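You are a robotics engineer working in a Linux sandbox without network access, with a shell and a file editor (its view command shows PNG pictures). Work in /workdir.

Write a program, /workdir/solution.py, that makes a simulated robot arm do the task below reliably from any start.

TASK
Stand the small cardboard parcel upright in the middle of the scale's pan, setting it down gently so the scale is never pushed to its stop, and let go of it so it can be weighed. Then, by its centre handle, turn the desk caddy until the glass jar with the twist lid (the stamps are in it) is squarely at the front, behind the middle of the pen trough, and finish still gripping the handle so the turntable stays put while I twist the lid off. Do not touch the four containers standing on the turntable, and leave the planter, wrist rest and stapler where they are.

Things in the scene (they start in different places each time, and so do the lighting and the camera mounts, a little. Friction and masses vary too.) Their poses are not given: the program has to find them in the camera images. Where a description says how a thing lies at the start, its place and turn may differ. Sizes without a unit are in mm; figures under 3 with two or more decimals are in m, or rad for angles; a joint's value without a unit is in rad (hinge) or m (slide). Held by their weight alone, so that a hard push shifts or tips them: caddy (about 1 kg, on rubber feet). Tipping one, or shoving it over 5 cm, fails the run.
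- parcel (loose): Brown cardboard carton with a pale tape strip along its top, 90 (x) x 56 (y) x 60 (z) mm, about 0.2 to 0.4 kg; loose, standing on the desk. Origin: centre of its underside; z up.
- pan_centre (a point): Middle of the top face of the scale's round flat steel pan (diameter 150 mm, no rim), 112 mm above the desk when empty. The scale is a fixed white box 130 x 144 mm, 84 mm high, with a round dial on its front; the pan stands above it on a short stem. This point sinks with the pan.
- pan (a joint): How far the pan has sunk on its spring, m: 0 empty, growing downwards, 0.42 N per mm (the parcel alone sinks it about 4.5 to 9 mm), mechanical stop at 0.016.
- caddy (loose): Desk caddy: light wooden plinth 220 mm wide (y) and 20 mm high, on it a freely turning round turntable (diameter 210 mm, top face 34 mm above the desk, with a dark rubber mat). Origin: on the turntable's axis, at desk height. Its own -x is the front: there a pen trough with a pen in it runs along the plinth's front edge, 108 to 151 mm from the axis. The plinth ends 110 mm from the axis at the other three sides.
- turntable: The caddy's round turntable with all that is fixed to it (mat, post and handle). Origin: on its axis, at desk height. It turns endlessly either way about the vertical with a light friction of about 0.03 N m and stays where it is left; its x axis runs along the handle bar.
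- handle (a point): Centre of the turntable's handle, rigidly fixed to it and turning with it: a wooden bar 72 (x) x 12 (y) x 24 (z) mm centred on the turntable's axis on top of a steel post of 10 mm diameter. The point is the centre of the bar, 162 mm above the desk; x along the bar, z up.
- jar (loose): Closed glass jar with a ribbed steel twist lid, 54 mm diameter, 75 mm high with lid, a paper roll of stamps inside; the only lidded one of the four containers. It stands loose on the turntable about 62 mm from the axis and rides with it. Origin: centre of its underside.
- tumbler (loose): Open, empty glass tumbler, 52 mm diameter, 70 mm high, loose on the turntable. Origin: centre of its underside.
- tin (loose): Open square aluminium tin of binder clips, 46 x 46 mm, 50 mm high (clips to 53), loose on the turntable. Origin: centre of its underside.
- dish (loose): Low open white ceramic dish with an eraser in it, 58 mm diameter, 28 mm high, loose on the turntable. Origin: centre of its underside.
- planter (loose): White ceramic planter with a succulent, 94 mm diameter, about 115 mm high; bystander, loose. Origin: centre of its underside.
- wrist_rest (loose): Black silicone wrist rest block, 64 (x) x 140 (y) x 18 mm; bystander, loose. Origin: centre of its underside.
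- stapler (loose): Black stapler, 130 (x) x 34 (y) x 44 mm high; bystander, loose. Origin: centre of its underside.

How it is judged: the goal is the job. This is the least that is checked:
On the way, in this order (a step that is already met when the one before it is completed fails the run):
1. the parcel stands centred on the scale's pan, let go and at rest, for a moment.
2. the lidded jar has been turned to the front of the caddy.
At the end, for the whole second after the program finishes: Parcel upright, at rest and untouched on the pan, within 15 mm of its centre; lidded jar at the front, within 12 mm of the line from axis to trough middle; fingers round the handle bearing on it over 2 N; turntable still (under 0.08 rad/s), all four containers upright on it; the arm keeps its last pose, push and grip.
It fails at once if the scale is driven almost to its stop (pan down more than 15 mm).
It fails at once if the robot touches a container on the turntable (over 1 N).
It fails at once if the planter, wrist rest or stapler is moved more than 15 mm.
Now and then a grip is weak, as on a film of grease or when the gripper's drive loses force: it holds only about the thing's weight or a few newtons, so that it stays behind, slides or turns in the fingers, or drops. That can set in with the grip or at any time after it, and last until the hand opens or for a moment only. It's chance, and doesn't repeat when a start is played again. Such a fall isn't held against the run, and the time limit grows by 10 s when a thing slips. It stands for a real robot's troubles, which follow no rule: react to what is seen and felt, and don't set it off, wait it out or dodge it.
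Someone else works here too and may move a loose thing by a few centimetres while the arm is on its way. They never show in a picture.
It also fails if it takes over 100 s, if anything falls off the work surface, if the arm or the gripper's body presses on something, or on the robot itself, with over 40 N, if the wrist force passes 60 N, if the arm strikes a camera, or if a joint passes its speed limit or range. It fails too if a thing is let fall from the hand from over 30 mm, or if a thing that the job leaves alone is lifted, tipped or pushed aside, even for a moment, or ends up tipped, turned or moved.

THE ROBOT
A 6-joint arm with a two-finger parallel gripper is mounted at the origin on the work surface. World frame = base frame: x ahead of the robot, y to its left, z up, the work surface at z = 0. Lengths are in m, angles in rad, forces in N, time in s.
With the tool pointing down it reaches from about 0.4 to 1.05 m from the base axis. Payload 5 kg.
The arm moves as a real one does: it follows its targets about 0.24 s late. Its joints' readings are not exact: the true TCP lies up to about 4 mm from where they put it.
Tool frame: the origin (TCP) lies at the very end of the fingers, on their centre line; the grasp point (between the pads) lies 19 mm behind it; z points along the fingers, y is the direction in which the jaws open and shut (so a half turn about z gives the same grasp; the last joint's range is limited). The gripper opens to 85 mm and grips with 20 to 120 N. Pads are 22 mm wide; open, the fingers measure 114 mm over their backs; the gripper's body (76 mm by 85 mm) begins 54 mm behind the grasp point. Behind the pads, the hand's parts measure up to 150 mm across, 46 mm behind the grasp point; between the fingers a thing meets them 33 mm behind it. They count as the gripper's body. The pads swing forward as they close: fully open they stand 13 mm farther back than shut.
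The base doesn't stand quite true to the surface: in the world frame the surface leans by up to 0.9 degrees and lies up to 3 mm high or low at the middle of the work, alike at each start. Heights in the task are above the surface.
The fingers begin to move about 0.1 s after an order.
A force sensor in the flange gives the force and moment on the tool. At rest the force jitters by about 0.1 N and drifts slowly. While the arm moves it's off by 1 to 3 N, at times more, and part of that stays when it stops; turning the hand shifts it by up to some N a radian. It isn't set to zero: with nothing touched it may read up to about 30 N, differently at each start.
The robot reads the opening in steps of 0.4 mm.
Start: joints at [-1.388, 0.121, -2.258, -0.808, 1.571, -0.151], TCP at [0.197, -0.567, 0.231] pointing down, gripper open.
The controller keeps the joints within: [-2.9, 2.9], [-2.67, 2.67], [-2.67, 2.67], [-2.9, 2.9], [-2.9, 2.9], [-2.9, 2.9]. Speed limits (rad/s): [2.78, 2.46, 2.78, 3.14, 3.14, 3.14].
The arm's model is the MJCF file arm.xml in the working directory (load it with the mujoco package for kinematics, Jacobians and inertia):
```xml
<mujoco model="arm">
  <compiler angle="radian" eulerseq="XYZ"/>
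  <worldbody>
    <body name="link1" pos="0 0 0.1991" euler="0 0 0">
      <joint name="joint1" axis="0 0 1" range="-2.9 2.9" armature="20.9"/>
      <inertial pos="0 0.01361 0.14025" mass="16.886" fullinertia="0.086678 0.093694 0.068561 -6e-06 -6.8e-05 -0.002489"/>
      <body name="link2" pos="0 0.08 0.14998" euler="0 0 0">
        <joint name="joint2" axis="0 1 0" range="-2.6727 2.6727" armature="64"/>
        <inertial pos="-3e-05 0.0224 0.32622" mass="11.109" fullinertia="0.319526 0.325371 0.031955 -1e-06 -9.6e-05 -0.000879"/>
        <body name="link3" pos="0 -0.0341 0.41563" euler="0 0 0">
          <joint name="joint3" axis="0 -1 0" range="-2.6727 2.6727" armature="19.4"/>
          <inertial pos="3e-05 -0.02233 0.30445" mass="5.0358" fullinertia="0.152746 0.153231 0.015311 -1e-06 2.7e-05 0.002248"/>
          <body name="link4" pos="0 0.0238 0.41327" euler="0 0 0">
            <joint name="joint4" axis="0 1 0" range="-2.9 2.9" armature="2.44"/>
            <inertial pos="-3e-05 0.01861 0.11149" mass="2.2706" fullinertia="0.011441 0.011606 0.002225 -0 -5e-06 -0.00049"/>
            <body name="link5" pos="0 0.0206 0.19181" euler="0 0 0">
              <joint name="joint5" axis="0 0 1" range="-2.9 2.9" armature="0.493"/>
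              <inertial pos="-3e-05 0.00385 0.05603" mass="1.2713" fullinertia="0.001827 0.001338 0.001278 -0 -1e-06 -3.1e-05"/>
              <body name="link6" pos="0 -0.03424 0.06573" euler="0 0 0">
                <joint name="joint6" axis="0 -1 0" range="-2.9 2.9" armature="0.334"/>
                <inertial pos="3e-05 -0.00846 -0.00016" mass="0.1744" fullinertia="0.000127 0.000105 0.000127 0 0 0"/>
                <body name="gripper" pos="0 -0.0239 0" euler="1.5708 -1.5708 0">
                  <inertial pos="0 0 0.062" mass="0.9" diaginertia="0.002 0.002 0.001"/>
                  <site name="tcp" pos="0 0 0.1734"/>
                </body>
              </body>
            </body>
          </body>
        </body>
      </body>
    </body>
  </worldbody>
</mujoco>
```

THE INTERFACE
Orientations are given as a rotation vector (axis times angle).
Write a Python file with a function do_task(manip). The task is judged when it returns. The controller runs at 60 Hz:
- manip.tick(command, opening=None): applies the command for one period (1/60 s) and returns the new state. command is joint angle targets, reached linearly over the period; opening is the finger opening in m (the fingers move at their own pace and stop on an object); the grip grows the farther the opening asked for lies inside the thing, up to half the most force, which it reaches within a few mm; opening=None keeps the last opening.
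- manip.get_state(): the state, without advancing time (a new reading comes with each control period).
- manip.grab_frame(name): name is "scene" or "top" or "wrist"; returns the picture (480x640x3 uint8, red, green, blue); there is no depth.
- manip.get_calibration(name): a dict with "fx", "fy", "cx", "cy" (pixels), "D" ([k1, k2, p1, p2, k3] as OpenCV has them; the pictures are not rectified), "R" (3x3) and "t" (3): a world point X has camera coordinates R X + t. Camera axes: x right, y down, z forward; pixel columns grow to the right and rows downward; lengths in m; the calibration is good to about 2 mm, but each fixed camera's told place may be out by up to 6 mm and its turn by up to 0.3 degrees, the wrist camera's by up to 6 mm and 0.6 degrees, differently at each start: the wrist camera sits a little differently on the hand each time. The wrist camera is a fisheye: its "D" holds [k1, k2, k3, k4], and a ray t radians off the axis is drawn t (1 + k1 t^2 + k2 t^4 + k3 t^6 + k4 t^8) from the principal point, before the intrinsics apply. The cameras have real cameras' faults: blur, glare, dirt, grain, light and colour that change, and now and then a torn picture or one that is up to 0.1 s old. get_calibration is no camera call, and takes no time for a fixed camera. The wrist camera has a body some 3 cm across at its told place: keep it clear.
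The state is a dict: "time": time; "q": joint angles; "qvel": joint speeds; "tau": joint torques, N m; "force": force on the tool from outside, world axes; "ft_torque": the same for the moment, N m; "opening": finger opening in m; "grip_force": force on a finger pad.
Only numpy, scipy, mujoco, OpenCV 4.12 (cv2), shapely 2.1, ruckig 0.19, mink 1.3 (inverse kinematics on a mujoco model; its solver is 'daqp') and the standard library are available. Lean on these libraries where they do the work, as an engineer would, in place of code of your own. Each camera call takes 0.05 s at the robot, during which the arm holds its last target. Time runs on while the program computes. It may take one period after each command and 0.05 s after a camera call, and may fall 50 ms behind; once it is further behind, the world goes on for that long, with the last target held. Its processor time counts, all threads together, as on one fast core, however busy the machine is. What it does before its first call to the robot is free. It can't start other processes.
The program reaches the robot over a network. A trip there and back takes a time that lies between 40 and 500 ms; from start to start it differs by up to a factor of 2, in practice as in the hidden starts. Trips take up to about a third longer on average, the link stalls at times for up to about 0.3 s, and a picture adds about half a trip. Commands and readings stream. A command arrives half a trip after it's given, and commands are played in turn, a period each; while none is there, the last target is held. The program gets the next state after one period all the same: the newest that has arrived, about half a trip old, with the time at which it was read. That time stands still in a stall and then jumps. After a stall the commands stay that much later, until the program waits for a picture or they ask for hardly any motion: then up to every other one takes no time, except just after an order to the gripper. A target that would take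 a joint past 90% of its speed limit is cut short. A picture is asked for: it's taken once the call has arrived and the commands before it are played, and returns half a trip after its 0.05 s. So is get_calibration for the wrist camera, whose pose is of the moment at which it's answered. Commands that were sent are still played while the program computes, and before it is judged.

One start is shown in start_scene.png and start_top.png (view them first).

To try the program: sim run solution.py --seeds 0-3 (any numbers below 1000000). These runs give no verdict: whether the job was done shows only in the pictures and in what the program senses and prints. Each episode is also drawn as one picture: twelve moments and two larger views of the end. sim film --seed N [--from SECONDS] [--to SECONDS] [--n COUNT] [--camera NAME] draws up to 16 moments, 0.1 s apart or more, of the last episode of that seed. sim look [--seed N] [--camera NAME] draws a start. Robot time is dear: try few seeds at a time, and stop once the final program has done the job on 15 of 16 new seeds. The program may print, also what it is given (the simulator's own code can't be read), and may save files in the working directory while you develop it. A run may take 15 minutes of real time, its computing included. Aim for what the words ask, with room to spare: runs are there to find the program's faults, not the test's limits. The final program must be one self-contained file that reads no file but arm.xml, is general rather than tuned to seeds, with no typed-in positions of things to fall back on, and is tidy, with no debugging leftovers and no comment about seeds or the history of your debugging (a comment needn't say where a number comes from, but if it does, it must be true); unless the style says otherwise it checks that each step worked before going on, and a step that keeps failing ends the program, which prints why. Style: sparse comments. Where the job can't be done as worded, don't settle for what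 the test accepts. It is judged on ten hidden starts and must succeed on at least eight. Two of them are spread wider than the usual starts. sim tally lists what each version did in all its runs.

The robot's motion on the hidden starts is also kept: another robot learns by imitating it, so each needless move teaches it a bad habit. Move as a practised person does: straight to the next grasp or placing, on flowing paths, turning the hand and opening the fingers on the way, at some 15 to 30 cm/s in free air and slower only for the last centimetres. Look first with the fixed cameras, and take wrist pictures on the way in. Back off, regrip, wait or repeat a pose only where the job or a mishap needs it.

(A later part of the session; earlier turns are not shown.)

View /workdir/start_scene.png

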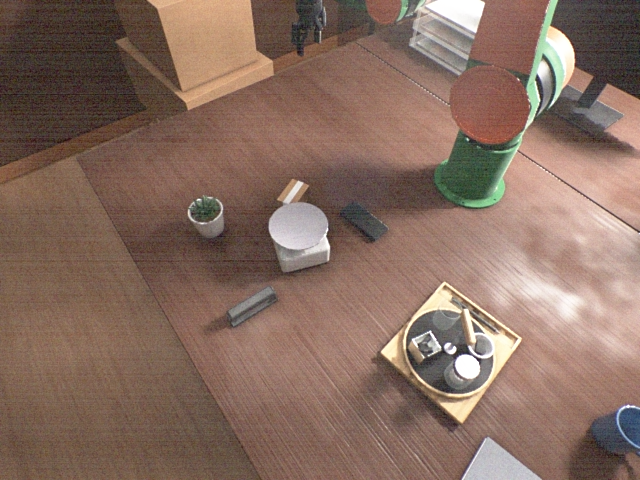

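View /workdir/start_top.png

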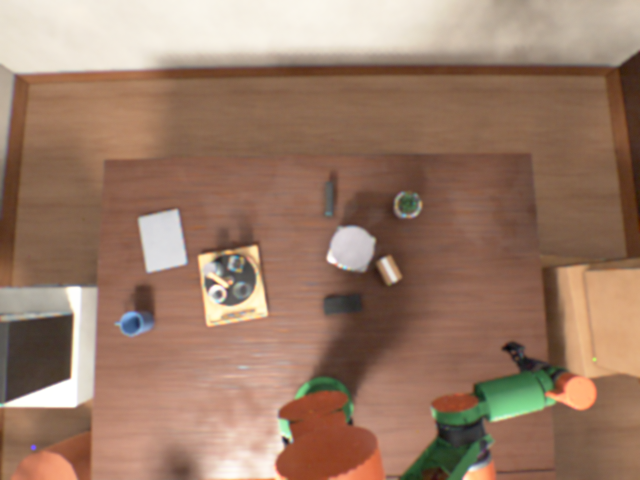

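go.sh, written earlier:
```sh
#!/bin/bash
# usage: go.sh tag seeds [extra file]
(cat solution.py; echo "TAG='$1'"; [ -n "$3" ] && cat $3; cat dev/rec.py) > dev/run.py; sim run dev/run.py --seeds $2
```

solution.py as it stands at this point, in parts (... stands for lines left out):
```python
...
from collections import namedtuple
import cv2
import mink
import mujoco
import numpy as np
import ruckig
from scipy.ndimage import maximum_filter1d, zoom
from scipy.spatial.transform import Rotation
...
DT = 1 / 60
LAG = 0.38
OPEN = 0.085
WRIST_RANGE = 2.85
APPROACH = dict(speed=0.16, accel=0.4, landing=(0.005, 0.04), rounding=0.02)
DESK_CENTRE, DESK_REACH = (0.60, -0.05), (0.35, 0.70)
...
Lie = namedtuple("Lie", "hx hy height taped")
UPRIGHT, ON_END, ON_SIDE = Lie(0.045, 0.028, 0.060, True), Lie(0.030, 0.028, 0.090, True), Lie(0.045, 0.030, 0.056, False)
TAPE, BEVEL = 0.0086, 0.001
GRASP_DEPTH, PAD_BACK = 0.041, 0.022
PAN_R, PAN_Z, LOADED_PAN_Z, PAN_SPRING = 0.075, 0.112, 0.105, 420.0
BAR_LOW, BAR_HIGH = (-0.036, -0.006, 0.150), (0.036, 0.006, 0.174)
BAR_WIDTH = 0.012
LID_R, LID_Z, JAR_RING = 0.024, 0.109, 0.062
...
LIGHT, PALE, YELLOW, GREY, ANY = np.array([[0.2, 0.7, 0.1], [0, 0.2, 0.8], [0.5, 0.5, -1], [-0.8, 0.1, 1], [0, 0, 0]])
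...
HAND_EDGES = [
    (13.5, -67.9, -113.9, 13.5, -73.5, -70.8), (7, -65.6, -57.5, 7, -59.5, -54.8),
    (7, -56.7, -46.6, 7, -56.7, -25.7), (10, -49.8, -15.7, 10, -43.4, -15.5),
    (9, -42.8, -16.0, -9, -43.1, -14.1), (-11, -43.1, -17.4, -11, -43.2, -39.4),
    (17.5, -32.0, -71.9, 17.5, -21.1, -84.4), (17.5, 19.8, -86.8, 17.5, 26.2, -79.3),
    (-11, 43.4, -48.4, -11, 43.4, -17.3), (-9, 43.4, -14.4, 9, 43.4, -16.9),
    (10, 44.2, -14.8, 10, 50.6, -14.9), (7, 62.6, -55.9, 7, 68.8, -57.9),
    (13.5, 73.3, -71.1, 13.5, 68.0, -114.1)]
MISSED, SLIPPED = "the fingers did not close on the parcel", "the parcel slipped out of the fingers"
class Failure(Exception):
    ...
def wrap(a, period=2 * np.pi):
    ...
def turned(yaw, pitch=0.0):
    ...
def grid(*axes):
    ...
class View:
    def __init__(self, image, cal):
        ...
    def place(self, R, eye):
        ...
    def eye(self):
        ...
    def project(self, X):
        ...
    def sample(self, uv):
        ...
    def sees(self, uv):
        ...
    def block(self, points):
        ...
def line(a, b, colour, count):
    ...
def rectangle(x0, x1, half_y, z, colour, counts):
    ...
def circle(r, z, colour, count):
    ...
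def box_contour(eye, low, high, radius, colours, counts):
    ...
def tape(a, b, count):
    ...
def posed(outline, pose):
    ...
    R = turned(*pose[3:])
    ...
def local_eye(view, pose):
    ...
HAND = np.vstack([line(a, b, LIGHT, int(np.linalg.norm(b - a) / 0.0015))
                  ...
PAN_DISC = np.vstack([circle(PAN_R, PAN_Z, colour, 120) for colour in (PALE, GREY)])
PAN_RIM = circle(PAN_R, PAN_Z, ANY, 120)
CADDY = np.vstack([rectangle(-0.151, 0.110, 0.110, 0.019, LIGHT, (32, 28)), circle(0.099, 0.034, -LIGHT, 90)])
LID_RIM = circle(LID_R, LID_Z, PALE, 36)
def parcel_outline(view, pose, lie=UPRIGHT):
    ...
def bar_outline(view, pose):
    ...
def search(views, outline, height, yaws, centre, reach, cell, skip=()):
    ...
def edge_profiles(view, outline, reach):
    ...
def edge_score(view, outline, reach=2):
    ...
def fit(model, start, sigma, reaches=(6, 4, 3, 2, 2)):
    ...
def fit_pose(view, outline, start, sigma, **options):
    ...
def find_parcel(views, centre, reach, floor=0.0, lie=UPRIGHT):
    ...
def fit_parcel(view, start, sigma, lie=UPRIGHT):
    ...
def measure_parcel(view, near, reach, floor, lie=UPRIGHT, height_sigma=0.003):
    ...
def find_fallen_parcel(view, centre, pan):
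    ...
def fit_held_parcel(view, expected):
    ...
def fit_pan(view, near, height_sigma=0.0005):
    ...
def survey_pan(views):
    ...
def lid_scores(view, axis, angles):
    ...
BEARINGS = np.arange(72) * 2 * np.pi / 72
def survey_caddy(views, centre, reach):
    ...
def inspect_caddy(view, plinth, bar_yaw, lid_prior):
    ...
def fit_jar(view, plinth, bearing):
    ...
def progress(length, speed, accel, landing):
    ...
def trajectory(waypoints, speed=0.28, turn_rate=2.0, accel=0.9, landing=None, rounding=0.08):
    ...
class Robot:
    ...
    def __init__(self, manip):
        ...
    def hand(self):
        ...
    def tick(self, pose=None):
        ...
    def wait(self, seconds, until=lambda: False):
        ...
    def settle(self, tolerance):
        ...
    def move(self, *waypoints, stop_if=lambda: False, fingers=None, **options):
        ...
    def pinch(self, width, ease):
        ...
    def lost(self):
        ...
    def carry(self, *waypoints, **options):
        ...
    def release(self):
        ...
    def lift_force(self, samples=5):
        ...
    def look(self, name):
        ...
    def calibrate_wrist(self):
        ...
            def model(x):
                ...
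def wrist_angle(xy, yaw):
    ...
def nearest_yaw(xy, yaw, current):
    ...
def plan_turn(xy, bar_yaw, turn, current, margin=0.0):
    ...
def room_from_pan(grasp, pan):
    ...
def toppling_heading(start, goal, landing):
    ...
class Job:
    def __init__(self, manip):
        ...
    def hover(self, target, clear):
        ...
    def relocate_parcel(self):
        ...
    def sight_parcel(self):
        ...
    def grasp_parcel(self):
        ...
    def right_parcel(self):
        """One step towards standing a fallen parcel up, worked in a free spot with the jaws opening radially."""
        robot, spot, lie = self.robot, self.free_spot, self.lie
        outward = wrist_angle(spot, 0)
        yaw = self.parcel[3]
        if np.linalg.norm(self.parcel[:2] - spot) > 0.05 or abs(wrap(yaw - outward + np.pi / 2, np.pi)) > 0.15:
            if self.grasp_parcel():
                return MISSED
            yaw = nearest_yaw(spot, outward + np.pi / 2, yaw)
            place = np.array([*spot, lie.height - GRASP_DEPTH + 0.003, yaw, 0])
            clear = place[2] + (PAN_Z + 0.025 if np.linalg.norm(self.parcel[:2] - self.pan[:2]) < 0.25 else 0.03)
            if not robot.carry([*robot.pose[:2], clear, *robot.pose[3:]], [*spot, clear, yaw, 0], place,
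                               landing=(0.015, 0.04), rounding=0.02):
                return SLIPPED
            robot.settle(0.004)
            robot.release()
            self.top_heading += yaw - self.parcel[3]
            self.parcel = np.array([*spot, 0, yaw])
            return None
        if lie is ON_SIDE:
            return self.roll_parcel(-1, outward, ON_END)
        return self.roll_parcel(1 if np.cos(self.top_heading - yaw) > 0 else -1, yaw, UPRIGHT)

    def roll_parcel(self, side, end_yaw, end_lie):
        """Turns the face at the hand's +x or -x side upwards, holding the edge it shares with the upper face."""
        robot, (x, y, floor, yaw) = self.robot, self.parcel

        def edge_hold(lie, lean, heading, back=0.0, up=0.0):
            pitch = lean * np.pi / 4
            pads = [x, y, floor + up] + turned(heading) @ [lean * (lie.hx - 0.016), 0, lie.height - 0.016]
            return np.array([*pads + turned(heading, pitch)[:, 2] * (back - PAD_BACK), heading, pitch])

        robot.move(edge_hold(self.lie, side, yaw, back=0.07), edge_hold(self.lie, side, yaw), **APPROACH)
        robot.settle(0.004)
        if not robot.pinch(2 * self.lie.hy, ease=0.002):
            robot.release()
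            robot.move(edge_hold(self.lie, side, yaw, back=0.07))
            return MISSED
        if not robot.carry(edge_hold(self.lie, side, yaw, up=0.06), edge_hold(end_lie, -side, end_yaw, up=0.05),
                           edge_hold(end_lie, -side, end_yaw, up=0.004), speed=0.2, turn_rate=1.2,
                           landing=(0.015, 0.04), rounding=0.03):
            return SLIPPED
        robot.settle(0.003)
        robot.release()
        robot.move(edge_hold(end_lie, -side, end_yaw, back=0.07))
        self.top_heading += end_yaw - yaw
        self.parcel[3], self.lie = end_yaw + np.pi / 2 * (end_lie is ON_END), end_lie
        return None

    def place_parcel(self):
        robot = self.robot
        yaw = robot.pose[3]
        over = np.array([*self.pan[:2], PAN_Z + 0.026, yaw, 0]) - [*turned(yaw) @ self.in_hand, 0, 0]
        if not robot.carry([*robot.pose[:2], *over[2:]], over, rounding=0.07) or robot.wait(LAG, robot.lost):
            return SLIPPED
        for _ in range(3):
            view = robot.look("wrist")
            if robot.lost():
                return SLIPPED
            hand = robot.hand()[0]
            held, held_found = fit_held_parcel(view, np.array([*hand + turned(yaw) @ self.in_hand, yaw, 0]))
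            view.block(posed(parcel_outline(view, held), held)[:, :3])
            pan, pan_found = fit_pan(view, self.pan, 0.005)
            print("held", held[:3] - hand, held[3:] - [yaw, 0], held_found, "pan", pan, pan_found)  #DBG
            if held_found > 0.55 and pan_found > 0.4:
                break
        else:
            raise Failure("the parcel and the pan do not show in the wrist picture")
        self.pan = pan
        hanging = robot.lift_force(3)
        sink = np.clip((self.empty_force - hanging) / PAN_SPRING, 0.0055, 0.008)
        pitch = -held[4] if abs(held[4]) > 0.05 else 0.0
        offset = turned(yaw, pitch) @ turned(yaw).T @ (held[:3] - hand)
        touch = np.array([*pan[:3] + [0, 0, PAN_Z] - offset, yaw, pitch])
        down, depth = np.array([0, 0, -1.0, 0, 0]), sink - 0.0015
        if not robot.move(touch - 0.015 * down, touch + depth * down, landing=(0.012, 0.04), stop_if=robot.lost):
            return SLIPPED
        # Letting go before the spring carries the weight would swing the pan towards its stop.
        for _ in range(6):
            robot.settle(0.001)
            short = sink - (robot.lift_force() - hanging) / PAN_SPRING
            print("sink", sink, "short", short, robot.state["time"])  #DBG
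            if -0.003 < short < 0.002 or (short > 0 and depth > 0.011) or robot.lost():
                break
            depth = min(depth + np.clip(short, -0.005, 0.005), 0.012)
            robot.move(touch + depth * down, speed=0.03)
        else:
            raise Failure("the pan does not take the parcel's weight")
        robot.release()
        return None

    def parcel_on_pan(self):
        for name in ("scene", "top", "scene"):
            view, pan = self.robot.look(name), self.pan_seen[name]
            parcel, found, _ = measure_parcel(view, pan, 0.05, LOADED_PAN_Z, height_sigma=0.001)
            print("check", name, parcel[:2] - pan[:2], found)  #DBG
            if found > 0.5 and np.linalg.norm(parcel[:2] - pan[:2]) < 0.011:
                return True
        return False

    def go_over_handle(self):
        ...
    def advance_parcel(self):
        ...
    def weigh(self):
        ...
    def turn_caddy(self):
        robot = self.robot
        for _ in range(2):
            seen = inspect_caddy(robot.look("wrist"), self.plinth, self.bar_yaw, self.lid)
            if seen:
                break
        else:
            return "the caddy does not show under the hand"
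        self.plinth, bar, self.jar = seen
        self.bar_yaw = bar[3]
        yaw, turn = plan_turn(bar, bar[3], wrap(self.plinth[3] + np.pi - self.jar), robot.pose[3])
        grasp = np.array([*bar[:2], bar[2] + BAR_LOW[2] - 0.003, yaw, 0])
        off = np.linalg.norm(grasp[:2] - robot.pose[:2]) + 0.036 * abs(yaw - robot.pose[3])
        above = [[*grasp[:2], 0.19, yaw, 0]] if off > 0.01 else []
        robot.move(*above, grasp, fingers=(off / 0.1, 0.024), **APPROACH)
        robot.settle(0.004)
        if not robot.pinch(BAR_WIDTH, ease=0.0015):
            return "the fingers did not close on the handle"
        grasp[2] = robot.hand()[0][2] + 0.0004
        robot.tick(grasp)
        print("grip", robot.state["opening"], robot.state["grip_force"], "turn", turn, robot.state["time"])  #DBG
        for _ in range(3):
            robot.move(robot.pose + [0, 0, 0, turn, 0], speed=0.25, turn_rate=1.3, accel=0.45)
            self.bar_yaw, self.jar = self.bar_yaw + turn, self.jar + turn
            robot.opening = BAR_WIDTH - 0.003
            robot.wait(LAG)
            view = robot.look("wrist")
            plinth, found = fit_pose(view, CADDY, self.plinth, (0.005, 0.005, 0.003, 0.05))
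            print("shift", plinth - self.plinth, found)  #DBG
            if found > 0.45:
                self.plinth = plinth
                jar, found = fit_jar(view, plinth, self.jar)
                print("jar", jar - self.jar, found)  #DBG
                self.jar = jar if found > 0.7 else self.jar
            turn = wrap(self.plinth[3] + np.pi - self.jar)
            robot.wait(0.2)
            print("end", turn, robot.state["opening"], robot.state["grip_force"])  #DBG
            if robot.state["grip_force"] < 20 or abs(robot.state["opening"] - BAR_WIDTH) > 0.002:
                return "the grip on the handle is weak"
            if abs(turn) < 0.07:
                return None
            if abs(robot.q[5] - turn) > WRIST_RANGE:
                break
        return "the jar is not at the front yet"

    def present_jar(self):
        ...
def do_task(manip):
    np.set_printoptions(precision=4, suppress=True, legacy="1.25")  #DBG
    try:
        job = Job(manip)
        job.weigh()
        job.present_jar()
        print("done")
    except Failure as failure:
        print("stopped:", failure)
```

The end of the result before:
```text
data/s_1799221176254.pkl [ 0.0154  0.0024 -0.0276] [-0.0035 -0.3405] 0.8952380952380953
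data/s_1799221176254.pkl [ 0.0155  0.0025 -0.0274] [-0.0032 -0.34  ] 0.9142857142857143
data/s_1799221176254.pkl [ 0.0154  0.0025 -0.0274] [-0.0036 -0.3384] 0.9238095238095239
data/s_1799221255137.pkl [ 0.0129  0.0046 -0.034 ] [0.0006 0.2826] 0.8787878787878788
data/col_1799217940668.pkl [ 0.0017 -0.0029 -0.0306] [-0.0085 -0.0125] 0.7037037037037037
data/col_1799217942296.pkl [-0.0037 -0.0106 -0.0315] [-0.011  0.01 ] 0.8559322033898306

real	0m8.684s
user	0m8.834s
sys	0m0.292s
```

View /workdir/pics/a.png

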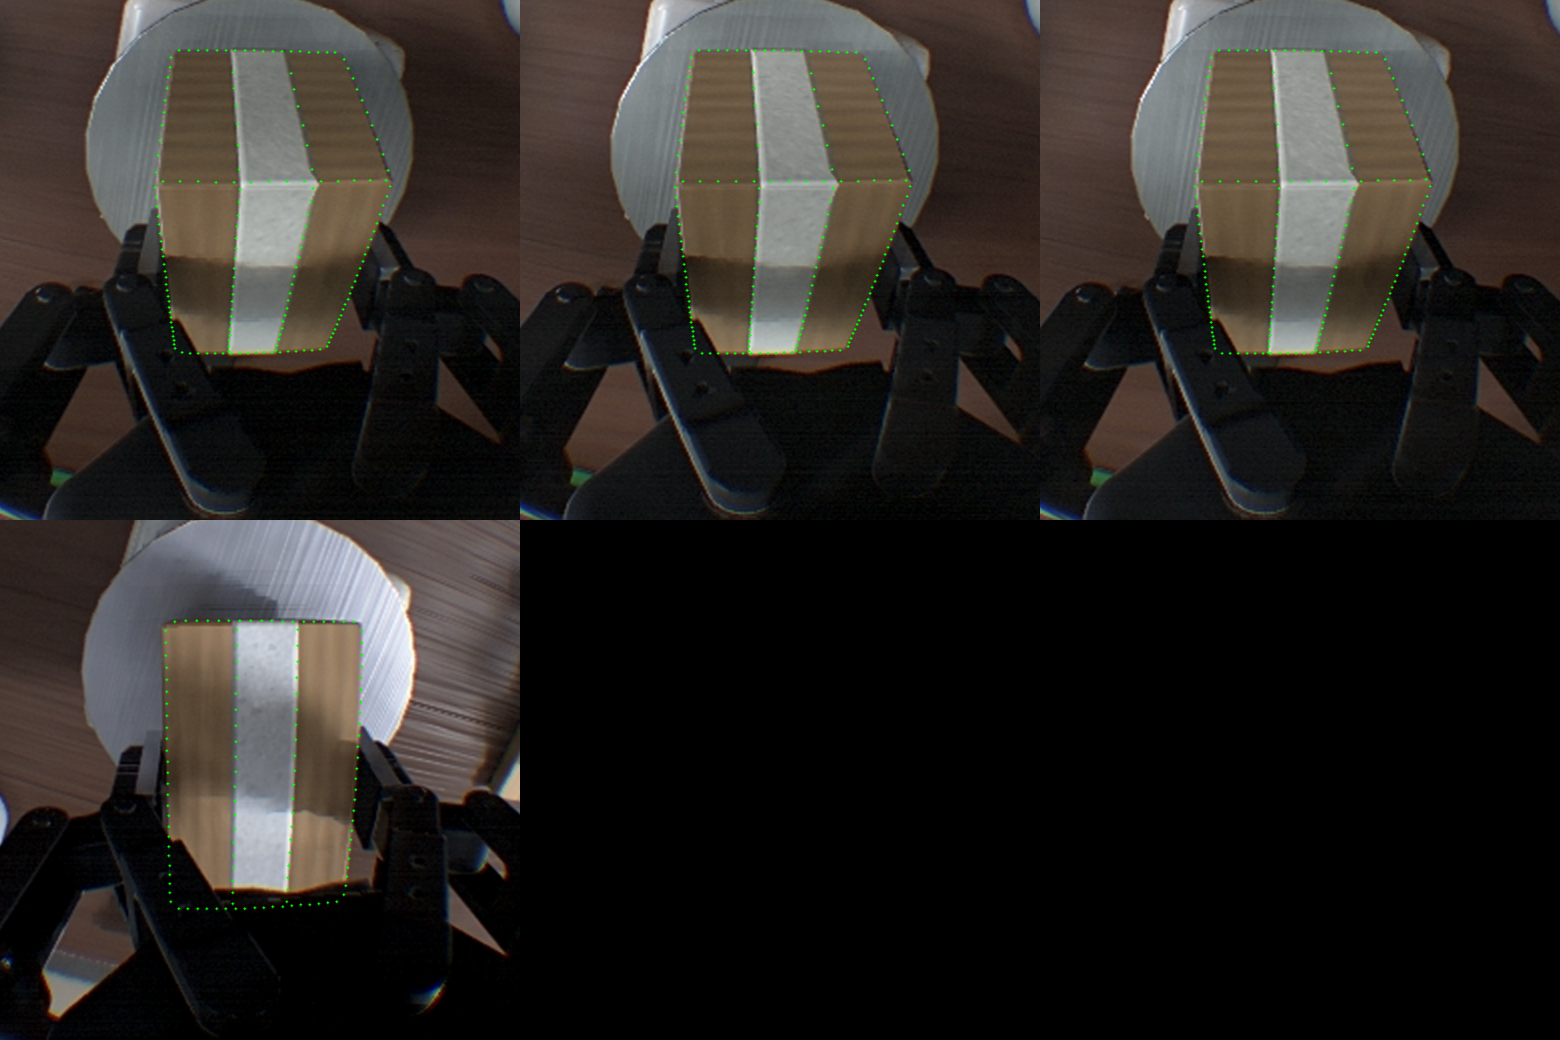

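```bash
cd /workdir; python - <<'E'
s=open('solution.py').read()
def rep(a,b):
    global s
    assert s.count(a)==1,a
    s=s.replace(a,b)
rep("""            if held_found > 0.55 and pan_found > 0.4:
                break
""","""            if held_found > 0.55 and pan_found > 0.4:
                if held[2] - UPRIGHT.hx * abs(np.sin(held[4])) > pan[2] + PAN_Z + 0.003:
                    break
                robot.move(robot.pose + [0, 0, 0.018, 0, 0], speed=0.1)
                robot.wait(LAG)
""")
rep("the parcel and the pan do not show in the wrist picture","the parcel cannot be seen hanging clear above the pan")
rep("""        robot.release()
        return None

    def parcel_on_pan""","""        print(f"letting go with the pan about {1000 * (sink - short):.1f} mm down")
        robot.release()
        return None

    def parcel_on_pan""")
rep("""            if found > 0.5 and np.linalg.norm(parcel[:2] - pan[:2]) < 0.011:
""","""            off = np.linalg.norm(parcel[:2] - pan[:2])
            if found > 0.5 and off < 0.011:
                print(f"parcel upright, {1000 * off:.1f} mm from the middle of the pan")
""")
rep("""            if abs(turn) < 0.07:
""","""            if abs(turn) < 0.07:
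                print(f"jar {1000 * JAR_RING * abs(turn):.1f} mm from the front line, grip {robot.state['grip_force']:.0f} N")
""")
rep("        print(\"done\")\n","")
open('solution.py','w').write(s)
E
F='fallen\|mount\|survey\|^[0-9] run'
(echo "TILT,UP,WEAK=0.35,0.008,1"; cat dev/tilt.py) > dev/s3.py; dev/go.sh s 19 dev/s3.py | grep -v "$F" | cut -c1-170; sim film --seed 19 --from 7 --to 26 --n 16
```

```text
seed 19: ran (26.77 s, 1.23 s of it while the program computed)
  peaks (forces smoothed over 0.04 s; joint_speed as a share of its limit): {'wrist_N': 11.37, 'joint_speed': 0.41}
  printed:
    parcel [ 0.5639 -0.3892 -0.0031  0.1634] 1.0
    held [ 0.015   0.0024 -0.0274] [-0.0044 -0.3383] 0.883495145631068 pan [ 0.5824 -0.1181 -0.0052 -0.    ] 0.9746835443037974
    sink 0.006800512185078049 short -0.0016897215072668908 11.65
    letting go with the pan about 8.5 mm down
    check scene [-0.001   0.0003] 0.9655172413793104
    parcel upright, 1.1 mm from the middle of the pan
    caddy [0.5632 0.2186 0.0007 5.9673] 0.9142857142857143 [0.5641 0.2165 0.0007 2.2564] 0.7857142857142857 0.462684115250868 0.6836562448852397 -0.008485172039444766 0.8
    grip 0.011872 15.10580599308014 turn -2.4765453523830976 17.125
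    shift [ 0.0012 -0.0017  0.0005 -0.0052] 0.9875
    jar 0.0 0.0
    end -0.005232090512620857 0.011872 8.627830222249031
    the grip on the handle is weak
    caddy [0.565  0.217  0.0014 5.9639] 0.96 [ 0.5643  0.2159  0.0013 -0.221 ] 0.8035714285714286 0.5619194105855712 0.6836562448852397 -0.008876024901229407 0.8571428571
    grip 0.011872 13.287169486284256 turn -0.002144906905087396 24.125
    shift [-0.0009 -0.0002 -0.0001  0.0003] 0.9875
    jar 0.0 0.0
    end 0.00030989468827513633 0.010759000000000001 58.35995078086853
    jar 0.0 mm from the front line, grip 58 N
    data/s_1799221613565.pkl
seed 19 drawn, picture: /workdir/pics/film_51_19.png
picture: /workdir/pics/part_2_19.png
```

View /workdir/pics/film_51_19.png

```bash
cd /workdir; cp solution.py dev/dbg.py; sed -i '/#DBG/d' solution.py; python -m py_compile solution.py; awk 'length>120{print FILENAME": "FNR": "length}' solution.py; sed -n '1,/^# -* robot/p' solution.py
```

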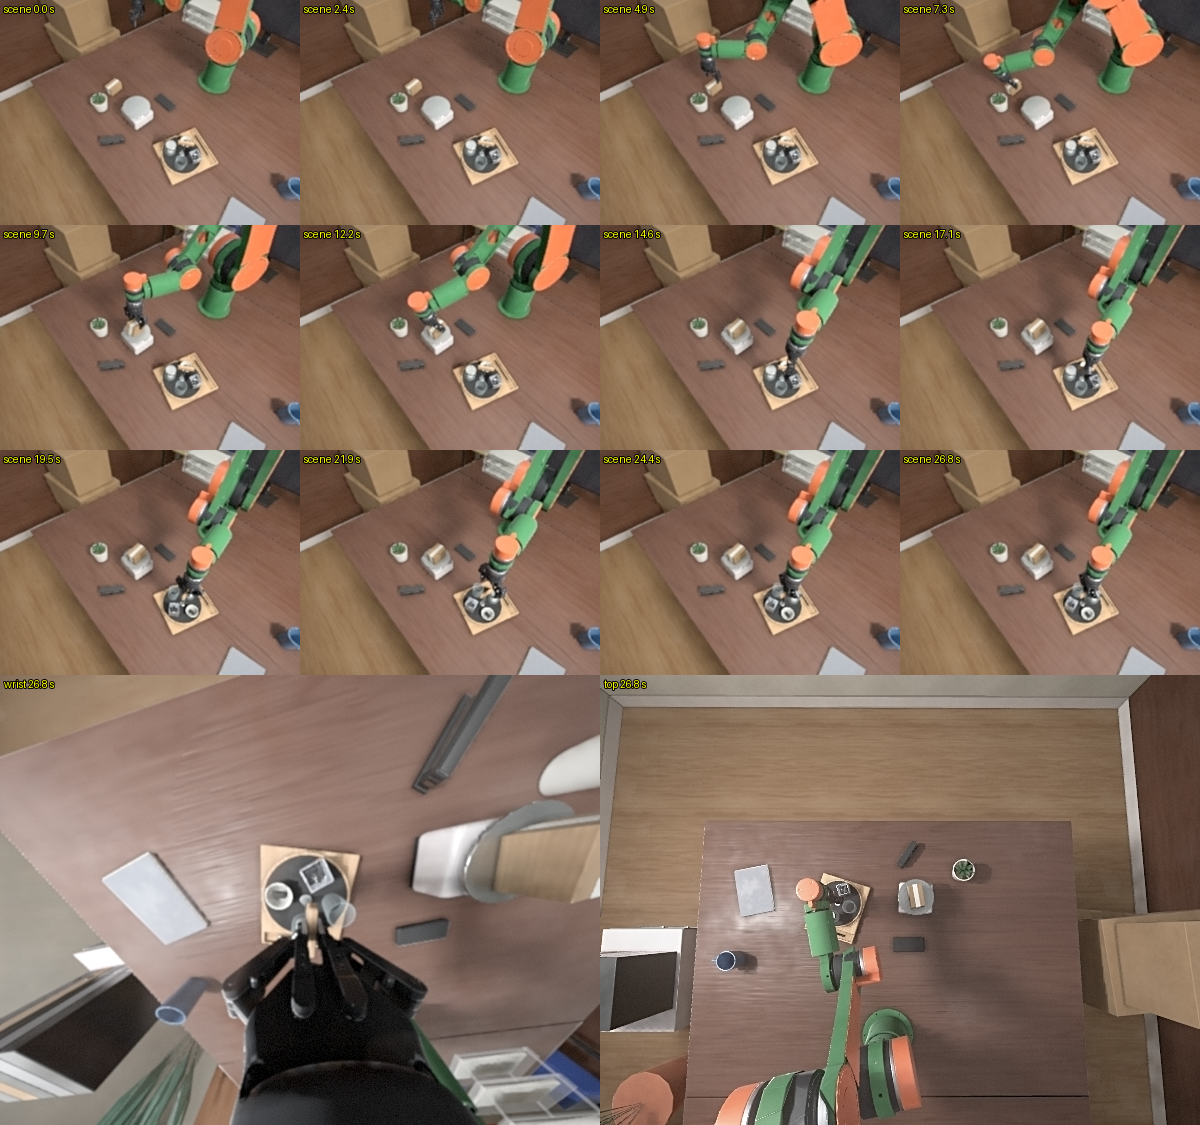

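```text
solution.py: 23: 122
solution.py: 869: 126
"""Weigh the parcel, then turn the caddy until the lidded jar is at the front and hold it there."""
from collections import namedtuple

import cv2
import mink
import mujoco
import numpy as np
import ruckig
from scipy.ndimage import maximum_filter1d, zoom
from scipy.spatial.transform import Rotation

cv2.setNumThreads(1)

DT = 1 / 60
LAG = 0.38
OPEN = 0.085
WRIST_RANGE = 2.85
APPROACH = dict(speed=0.16, accel=0.4, landing=(0.005, 0.04), rounding=0.02)
DESK_CENTRE, DESK_REACH = (0.60, -0.05), (0.35, 0.70)

# How the parcel lies: half length, half width, height, and whether tape runs along the upper face.
Lie = namedtuple("Lie", "hx hy height taped")
UPRIGHT, ON_END, ON_SIDE = Lie(0.045, 0.028, 0.060, True), Lie(0.030, 0.028, 0.090, True), Lie(0.045, 0.030, 0.056, False)
TAPE, BEVEL = 0.0086, 0.001
GRASP_DEPTH, PAD_BACK = 0.041, 0.022
PAN_R, PAN_Z, LOADED_PAN_Z, PAN_SPRING = 0.075, 0.112, 0.105, 420.0
BAR_LOW, BAR_HIGH = (-0.036, -0.006, 0.150), (0.036, 0.006, 0.174)
BAR_WIDTH = 0.012
LID_R, LID_Z, JAR_RING = 0.024, 0.109, 0.062

# Weights on red, green and blue that rise across an edge; ANY accepts every change of colour.
LIGHT, PALE, YELLOW, GREY, ANY = np.array([[0.2, 0.7, 0.1], [0, 0.2, 0.8], [0.5, 0.5, -1], [-0.8, 0.1, 1], [0, 0, 0]])

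# Straight stretches of the open hand's contour in the wrist picture: end points in the tool frame, mm.
HAND_EDGES = [
    (13.5, -67.9, -113.9, 13.5, -73.5, -70.8), (7, -65.6, -57.5, 7, -59.5, -54.8),
    (7, -56.7, -46.6, 7, -56.7, -25.7), (10, -49.8, -15.7, 10, -43.4, -15.5),
    (9, -42.8, -16.0, -9, -43.1, -14.1), (-11, -43.1, -17.4, -11, -43.2, -39.4),
    (17.5, -32.0, -71.9, 17.5, -21.1, -84.4), (17.5, 19.8, -86.8, 17.5, 26.2, -79.3),
    (-11, 43.4, -48.4, -11, 43.4, -17.3), (-9, 43.4, -14.4, 9, 43.4, -16.9),
    (10, 44.2, -14.8, 10, 50.6, -14.9), (7, 62.6, -55.9, 7, 68.8, -57.9),
    (13.5, 73.3, -71.1, 13.5, 68.0, -114.1)]

MISSED, SLIPPED = "the fingers did not close on the parcel", "the parcel slipped out of the fingers"


class Failure(Exception):
    pass


def wrap(a, period=2 * np.pi):
    return (a + period / 2) % period - period / 2


def turned(yaw, pitch=0.0):
    c, s, cp, sp = np.cos(yaw), np.sin(yaw), np.cos(pitch), np.sin(pitch)
    return np.array([[c * cp, -s, c * sp], [s * cp, c, s * sp], [-sp, 0, cp]])


def grid(*axes):
    return np.stack(np.meshgrid(*axes), -1).reshape(-1, len(axes))


# ---------------------------------------------------------------- pictures

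class View:
    def __init__(self, image, cal):
        self.image = image.astype(np.float32)
        self.K = np.array([[cal["fx"], 0, cal["cx"]], [0, cal["fy"], cal["cy"]], [0, 0, 1]])
        self.D, self.R, self.t = (np.array(cal[k], float) for k in "DRt")
        self.blocked = np.zeros(image.shape[:2], np.uint8)
        green = self.image[100:380:2, 100:540:2, 1]
        self.grain = 8 + 2 * np.median(np.abs(np.diff(green, axis=0)))

    def place(self, R, eye):
        self.R, self.t = R, -R @ eye
        return self

    @property
    def eye(self):
        return -self.R.T @ self.t

    def project(self, X):
        points = (X @ self.R.T + self.t).reshape(-1, 1, 3)
        points[..., 2] = np.maximum(points[..., 2], 1e-3)
        lens = cv2.fisheye if len(self.D) == 4 else cv2
        uv = lens.projectPoints(points, np.zeros(3), np.zeros(3), self.K, self.D)[0]
        return uv.clip(-9999, 9999).reshape(*X.shape[:-1], 2)

    def sample(self, uv):
        return cv2.remap(self.image, uv.astype(np.float32), None, cv2.INTER_LINEAR,
                         borderMode=cv2.BORDER_REPLICATE)

    def sees(self, uv):
        h, w = self.blocked.shape
        u, v = np.rint(uv[..., 0]).astype(int), np.rint(uv[..., 1]).astype(int)
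        inside = (u > 2) & (u < w - 3) & (v > 2) & (v < h - 3)
        return inside & (self.blocked[v.clip(0, h - 1), u.clip(0, w - 1)] == 0)

    def block(self, points):
        hull = cv2.convexHull(np.rint(self.project(points)).astype(np.int32))
        cv2.fillConvexPoly(self.blocked, hull, 1)
        cv2.polylines(self.blocked, [hull], True, 1, 3)


# An outline has one row per edge point: position, tangent, and the colour that rises towards its left.
def line(a, b, colour, count):
    a, b = np.array(a, float), np.array(b, float)
    rows = np.empty((count, 9))
    rows[:, :3] = a + np.outer((np.arange(count) + 0.5) / count, b - a)
    rows[:, 3:6], rows[:, 6:] = (b - a) / np.linalg.norm(b - a), colour
    return rows


def rectangle(x0, x1, half_y, z, colour, counts):
    c = [(x0, -half_y, z), (x1, -half_y, z), (x1, half_y, z), (x0, half_y, z)]
    return np.vstack([line(c[i], c[(i + 1) % 4], colour, counts[i % 2]) for i in range(4)])


def circle(r, z, colour, count):
    a = np.arange(count) * 2 * np.pi / count
    return np.column_stack([r * np.cos(a), r * np.sin(a), np.full(count, z), -np.sin(a), np.cos(a),
                            np.zeros(count), np.tile(colour, (count, 1))])


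def box_contour(eye, low, high, radius, colours, counts):
    """The contour of a box with rounded edges, as seen from eye."""
    low, high = np.array(low) + radius, np.array(high) - radius
    rows = []
    for axis, count in enumerate(counts):
        u, v = (axis + 1) % 3, (axis + 2) % 3
        for su, sv in ((1, 1), (1, -1), (-1, 1), (-1, -1)):
            a = low.copy()
            a[u], a[v] = (high if su > 0 else low)[u], (high if sv > 0 else low)[v]
            sight = eye - a
            if (su * sight[u] > 0) != (sv * sight[v] > 0):
                sense = sv * np.sign(sight[u])
                a[[u, v]] += sense * radius * np.array([-sight[v], sight[u]]) / np.hypot(sight[u], sight[v])
                b = a.copy()
                b[axis] = high[axis]
                rows += [line(*((a, b) if sense > 0 else (b, a)), colour, count) for colour in colours]
    return np.vstack(rows)


def tape(a, b, count):
    side = np.array([0, TAPE, 0])
    return np.vstack([line(a - side, b - side, PALE, count), line(b + side, a + side, PALE, count)])


def posed(outline, pose):
    """Pose is (x, y, z, yaw) or (x, y, z, yaw, pitch)."""
    R = turned(*pose[3:])
    return np.hstack([outline[:, :3] @ R.T + pose[:3], outline[:, 3:6] @ R.T, outline[:, 6:]])


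def local_eye(view, pose):
    return (view.eye - pose[:3]) @ turned(*pose[3:])


HAND = np.vstack([line(a, b, LIGHT, int(np.linalg.norm(b - a) / 0.0015))
                  for a, b in np.reshape(HAND_EDGES, (-1, 2, 3)) / 1000])
PAN_DISC = np.vstack([circle(PAN_R, PAN_Z, colour, 120) for colour in (PALE, GREY)])
PAN_RIM = circle(PAN_R, PAN_Z, ANY, 120)
CADDY = np.vstack([rectangle(-0.151, 0.110, 0.110, 0.019, LIGHT, (32, 28)), circle(0.099, 0.034, -LIGHT, 90)])
LID_RIM = circle(LID_R, LID_Z, PALE, 36)


def parcel_outline(view, pose, lie=UPRIGHT):
    hx, hy, top, taped = lie
    eye = local_eye(view, pose)
    rows = [box_contour(eye, (-hx, -hy, 0), (hx, hy, top), BEVEL, [ANY], (26, 18, 10))]
    if taped:
        rows.append(tape((-hx, 0, top), (hx, 0, top), 20))
    if abs(eye[0]) > hx + 0.01:
        x, y = np.sign(eye[0]) * np.array([hx, hy])
        rows.append(line((x, -y, top), (x, y, top), LIGHT, 14))
        if lie is UPRIGHT:
            rows.append(tape(*[(x, 0, top), (x, 0, 0.01)][::int(np.sign(x))], 6))
    return np.vstack(rows)


def bar_outline(view, pose):
    return box_contour(local_eye(view, pose), BAR_LOW, BAR_HIGH, 0.0037, [LIGHT, YELLOW], (18, 5, 5))


def search(views, outline, height, yaws, centre, reach, cell, skip=()):
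    """The best (x, y, 0, yaw) of a flat outline, by correlation in pictures rectified to its height."""
    half = int(np.linalg.norm(outline[:, :2], axis=1).max() / cell) + 2
    axes = [c + cell * np.arange(-int(r / cell) - half, int(r / cell) + half + 1) for c, r in zip(centre, reach)]
    x, y = np.meshgrid(*axes, indexing="ij")
    knots = grid(*[np.linspace(a[0], a[-1], len(a) // 5) for a in axes], [height]).reshape(-1, len(axes[0]) // 5, 3)
    colours, which = np.unique(outline[:, 6:], axis=0, return_inverse=True)
    fields = []
    for view in views:
        uv = np.dstack([zoom(c, np.divide(x.shape, c.shape), order=1, mode="nearest") for c in view.project(knots).T])
        flat, seen = cv2.GaussianBlur(view.sample(uv), (0, 0), 1.0), view.sees(uv)
        slopes = np.array([np.gradient(flat @ colour) for colour in colours])
        size = np.linalg.norm(slopes, axis=1, keepdims=True)
        slopes *= seen / (size + 3 * np.median(size, axis=(2, 3), keepdims=True) + 1)
        fields.append(slopes.reshape(-1, *x.shape).astype(np.float32))
    slack = np.ones((2 * round(0.007 / cell) + 1,) * 2 if len(views) > 1 else (3, 3))
    scores = np.zeros((len(yaws), x.shape[0] - 2 * half, x.shape[1] - 2 * half))
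    for k, yaw in enumerate(yaws):
        edge = posed(outline, [0, 0, 0, yaw])
        cells = np.rint(edge[:, :2] / cell).astype(int) + half
        kernels = np.zeros((2 * len(colours), 2 * half + 1, 2 * half + 1), np.float32)
        np.add.at(kernels, (2 * which, *cells.T), -edge[:, 4])
        np.add.at(kernels, (2 * which + 1, *cells.T), edge[:, 3])
        for field in fields:
            score = sum(cv2.matchTemplate(f, kernel, cv2.TM_CCORR) for f, kernel in zip(field, kernels))
            scores[k] += 0.8 * cv2.dilate(score, slack) + 0.2 * score
    for place in skip:
        scores[:, np.hypot(x - place[0], y - place[1])[half:-half, half:-half] < 0.03] = -1
    k, i, j = np.unravel_index(scores.argmax(), scores.shape)
    return np.array([axes[0][i + half], axes[1][j + half], 0, yaws[k]]), scores.max() / len(outline) / len(views)


def edge_profiles(view, outline, reach):
    """Strength (0 to 1) of the expected edge at pixel offsets across the outline."""
    uv = view.project(outline[:, :3])
    along = view.project(outline[:, :3] + 1e-4 * outline[:, 3:6]) - uv
    along /= np.linalg.norm(along, axis=1, keepdims=True) + 1e-12
    normal = along[:, ::-1] * [1, -1]
    offsets = np.arange(-reach - 1, reach + 1.1, 0.5)
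    across = uv[:, None] + offsets[:, None] * normal[:, None]
    colours = sum(view.sample(across + k * along[:, None]) for k in (-1.3, 0, 1.3)) / 3
    change = colours[:, 4:] - colours[:, :-4]
    rise = np.where(outline[:, 6:].any(1)[:, None], np.einsum("nkc,nc->nk", change, outline[:, 6:]),
                    0.5 * np.linalg.norm(change, axis=2)).clip(0) * view.sees(uv)[:, None]
    return uv, normal, offsets[2:-2], rise / (rise + view.grain)


def edge_score(view, outline, reach=2):
    return edge_profiles(view, outline, reach)[3].max(1).mean()


def fit(model, start, sigma, reaches=(6, 4, 3, 2, 2)):
    """Fits model(x) -> (view, outline) to the picture's edges; returns x and the share of edge found."""
    start, sigma = np.array(start, float), np.array(sigma, float)
    x = start.copy()
    for reach in reaches:
        view, outline = model(x)
        uv, normal, offsets, strength = edge_profiles(view, outline, reach + 1)
        peak = (strength[:, 1:-1] >= strength[:, :-2]) & (strength[:, 1:-1] > strength[:, 2:])
        merit = strength[:, 1:-1] ** 2 * peak * np.exp(-0.5 * (offsets[1:-1] / reach) ** 2)
        i, k = np.arange(len(uv)), merit.argmax(1) + 1
        a, b, c = strength[i, k - 1], strength[i, k], strength[i, k + 1]
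        shift = offsets[k] + 0.25 * np.clip((c - a) / (2 * b - a - c + 1e-9), -1, 1)
        weight = b * peak[i, k - 1]
        nudged = (model(x + d) for d in np.diag(sigma * 0.01))
        J = np.column_stack([((v.project(o[:, :3]) - uv) * normal).sum(1) / 0.01 for v, o in nudged])
        step = np.zeros(len(x))
        for _ in range(4):
            w = 0.5 * weight ** 2 / (1 + ((J @ step - shift) / (0.35 * reach)) ** 2) ** 2
            step = np.linalg.solve(J.T @ (w[:, None] * J) + np.eye(len(x)), J.T @ (w * shift) - (x - start) / sigma)
        x = x + step * sigma
    found = (weight > 0.35) & (np.abs(J @ step - shift) < 1.3)
    return x, found.sum() / max(view.sees(uv).sum(), len(uv) / 3)


def fit_pose(view, outline, start, sigma, **options):
    return fit(lambda pose: (view, posed(outline, pose)), start, sigma, **options)


# ---------------------------------------------------------------- things

def find_parcel(views, centre, reach, floor=0.0, lie=UPRIGHT):
    hx, hy, top, taped = lie
    face = [rectangle(-hx, hx, hy, top, LIGHT, (22, 14))] + taped * [tape((-hx, 0, top), (hx, 0, top), 22)]
    cell = 0.002 if max(reach) < 0.1 else 0.004
    pose, score = search(views, np.vstack(face), floor + top, np.arange(18) * np.pi / 18, centre, reach, cell)
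    pose[2] = floor
    return pose, score


def fit_parcel(view, start, sigma, lie=UPRIGHT):
    pose, _ = fit_pose(view, parcel_outline(view, start, lie), start, sigma)
    return fit_pose(view, parcel_outline(view, pose, lie), pose, sigma, reaches=(3, 2))


def measure_parcel(view, near, reach, floor, lie=UPRIGHT, height_sigma=0.003):
    """The parcel's pose, the share of its edges found, and the score of its upper face."""
    start, score = find_parcel([view], near[:2], (reach, reach), floor, lie)
    fits = []
    for shift in ((0, 0), (0.007, 0), (-0.007, 0), (0, 0.007), (0, -0.007)):
        moved = start + np.append(turned(start[3])[:, :2] @ shift, 0)
        fits.append(fit_parcel(view, moved, (0.01, 0.01, height_sigma, 0.1), lie))
        if fits[-1][1] > 0.85:
            break
    return *max(fits, key=lambda result: result[1]), score


def find_fallen_parcel(view, centre, pan):
    """The parcel's pose and lie, on the desk or on the pan, or None."""
    best, best_merit = None, 0.0
    for lie in (UPRIGHT, ON_END, ON_SIDE):
        for middle, reach, floor in ((centre, 0.3, 0.0), (pan[:2], 0.075, LOADED_PAN_Z)):
            rough, _ = find_parcel([view], middle, (reach, reach), floor, lie)
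            pose, found, score = measure_parcel(view, rough, 0.012, floor, lie)
            on_pan = np.linalg.norm(pose[:2] - pan[:2]) < PAN_R + 0.01
            merit = found + score + 0.25 * lie.taped
            if on_pan == (floor > 0) and found > 0.72 and score > 0.4 and merit > best_merit:
                best, best_merit = (pose, lie), merit
    return best


def fit_held_parcel(view, expected):
    """The parcel's pose in the fingers, allowing for its having slid or swung between the pads."""
    sigma = (0.008, 0.008, 0.008, 0.01, 0.05)
    best = fit_parcel(view, expected, sigma)
    if best[1] > 0.75:
        return best
    R, pads = turned(expected[3]), np.array([0, 0, UPRIGHT.height - GRASP_DEPTH + PAD_BACK])
    slides = grid(np.arange(-0.021, 0.022, 0.003), [0], np.arange(-0.03, 0.007, 0.003)) @ R.T
    starts = []
    for pitch in np.arange(-8, 9) * 0.09:
        pose = np.array([*expected[:3] + R @ (pads - turned(0, pitch) @ pads), expected[3], pitch])
        outline = posed(parcel_outline(view, pose), pose)[::3]
        slid = (outline + np.pad(slides, ((0, 0), (0, 6)))[:, None]).reshape(-1, 9)
        uv, _, _, strength = edge_profiles(view, slid, 3)
        scores = (strength.max(1) ** 2).reshape(len(slides), -1).sum(1)
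        scores /= view.sees(uv).reshape(len(slides), -1).sum(1) + 5
        starts.append((scores.max(), pose + [*slides[scores.argmax()], 0, 0]))
    starts.sort(key=lambda start: -start[0])
    other = max((fit_parcel(view, pose, sigma) for _, pose in starts[:6]), key=lambda result: result[1])
    return other if other[1] > best[1] + 0.08 else best


def fit_pan(view, near, height_sigma=0.0005):
    starts = [near, search([view], PAN_DISC, PAN_Z, [0], near[:2], (0.022, 0.022), 0.002)[0]]
    return max((fit_pose(view, PAN_RIM, pose, (0.01, 0.01, height_sigma, 1e-6)) for pose in starts),
               key=lambda result: result[1])


def survey_pan(views):
    """The pan's pose in each view and the share of its rim found there, for the best of a few candidates."""
    places, results = [], []
    for _ in range(4):
        places.append(search(views, PAN_DISC, PAN_Z, [0], DESK_CENTRE, DESK_REACH, 0.004, places)[0])
        results.append(tuple(zip(*(fit_pan(view, places[-1]) for view in views))))
        if np.mean(results[-1][1]) > 0.65:
            break
    return max(results, key=lambda result: sum(result[1]))


def lid_scores(view, axis, angles):
    """How much a plain pale disc shows at lid height, for each bearing from the caddy's axis."""
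    disc = grid(*[np.linspace(-0.018, 0.018, 9)] * 2, [LID_Z])
    disc = disc[np.hypot(disc[:, 0], disc[:, 1]) < 0.019]
    ring = view.sample(view.project(circle(JAR_RING, 0.034, PALE, 72)[None, :, :3] + axis)) @ PALE
    mat, bright = np.percentile(ring, [15, 90])
    scores = []
    for radius in JAR_RING + np.array([-0.004, 0.004]):
        centres = axis + radius * np.column_stack([np.cos(angles), np.sin(angles), 0 * angles])
        uv = view.project(centres[:, None] + disc)
        level, seen = (view.sample(uv) @ PALE - mat) / (bright - mat + 1), view.sees(uv)
        level = np.sort(np.where(seen, level, np.inf), axis=1)
        count = seen.sum(1)
        low, high = (level[np.arange(len(angles)), (count * share).astype(int)].clip(0, 2) for share in (0.12, 0.88))
        rims = np.vstack([posed(LID_RIM, [*centre, 0]) for centre in centres])
        uv, _, _, strength = edge_profiles(view, rims, 2)
        rim = strength.max(1).reshape(len(angles), -1).sum(1) / (view.sees(uv).reshape(len(angles), -1).sum(1) + 4)
        scores.append(rim * np.minimum(low / 0.3, 1) * low / (high + 0.03) * np.minimum(count / len(disc) * 3, 1))
    return np.max(scores, axis=0)


BEARINGS = np.arange(72) * 2 * np.pi / 72


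def survey_caddy(views, centre, reach):
    """The plinth's pose, the bar's yaw, and the lid's scores by bearing from the bar."""
    start, score = search(views, CADDY, 0.027, np.arange(36) * np.pi / 18, centre, reach, 0.007)
    plinths = [fit_pose(view, CADDY, start, (0.01, 0.01, 0.003, 0.1))[0] for view in views]
    yaws = np.arange(36) * np.pi / 36
    bars = [[posed(bar_outline(view, np.append(p[:3], yaw)), np.append(p[:3], yaw)) for yaw in yaws]
            for view, p in zip(views, plinths)]
    k = np.argmax(sum(np.array([edge_score(view, bar) for bar in row]) for view, row in zip(views, bars)))
    lid = 0
    for view, plinth, row in zip(views, plinths, bars):
        view.block(row[k][:, :3])
        lid = lid + lid_scores(view, plinth[:3], yaws[k] + BEARINGS) / len(views)
    return np.mean(plinths, axis=0), yaws[k], lid, score


def inspect_caddy(view, plinth, bar_yaw, lid_prior):
    """From a wrist picture: the bar's pose, the bearing of the front and the jar's bearing, or None."""
    start, _ = search([view], CADDY, 0.027, plinth[3] + np.arange(-4, 5) * 0.13, plinth[:2], (0.08, 0.08), 0.005)
    plinth, plinth_found = fit_pose(view, CADDY, start, (0.01, 0.01, 0.005, 0.1), reaches=(8, 5, 3, 2, 2))
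    poses = [np.append(plinth[:3], bar_yaw + turn) for turn in np.arange(-15, 15) * np.pi / 30]
    bar = max(poses, key=lambda pose: edge_score(view, posed(bar_outline(view, pose), pose), 4))
    for reaches in ((5, 3), (2, 2)):
        bar, bar_found = fit_pose(view, bar_outline(view, bar), bar, (0.003, 0.003, 0.0003, 0.1), reaches=reaches)
    view.block(posed(bar_outline(view, bar), bar)[:, :3])
    scores = lid_scores(view, plinth[:3], bar[3] + BEARINGS)
    lid_prior = 0.8 * maximum_filter1d(lid_prior, 9, mode="wrap") + 0.2 * lid_prior
    k = np.argmax(scores + 1.5 * lid_prior)
    jar, lid_found = fit_jar(view, plinth, bar[3] + BEARINGS[k])
    if plinth_found < 0.45 or bar_found < 0.3 or scores[k] + lid_prior[k] < 0.25:
        return None
    return plinth, bar, jar if lid_found > 0.6 else bar[3] + BEARINGS[k]


def fit_jar(view, plinth, bearing):
    start = np.append(plinth[:3] + turned(bearing)[:, 0] * JAR_RING, 0)
    lid, found = fit_pose(view, LID_RIM, start, (0.005, 0.005, 0.001, 1e-6))
    return bearing + wrap(np.arctan2(lid[1] - plinth[1], lid[0] - plinth[0]) - bearing), found


# ---------------------------------------------------------------- robot
```

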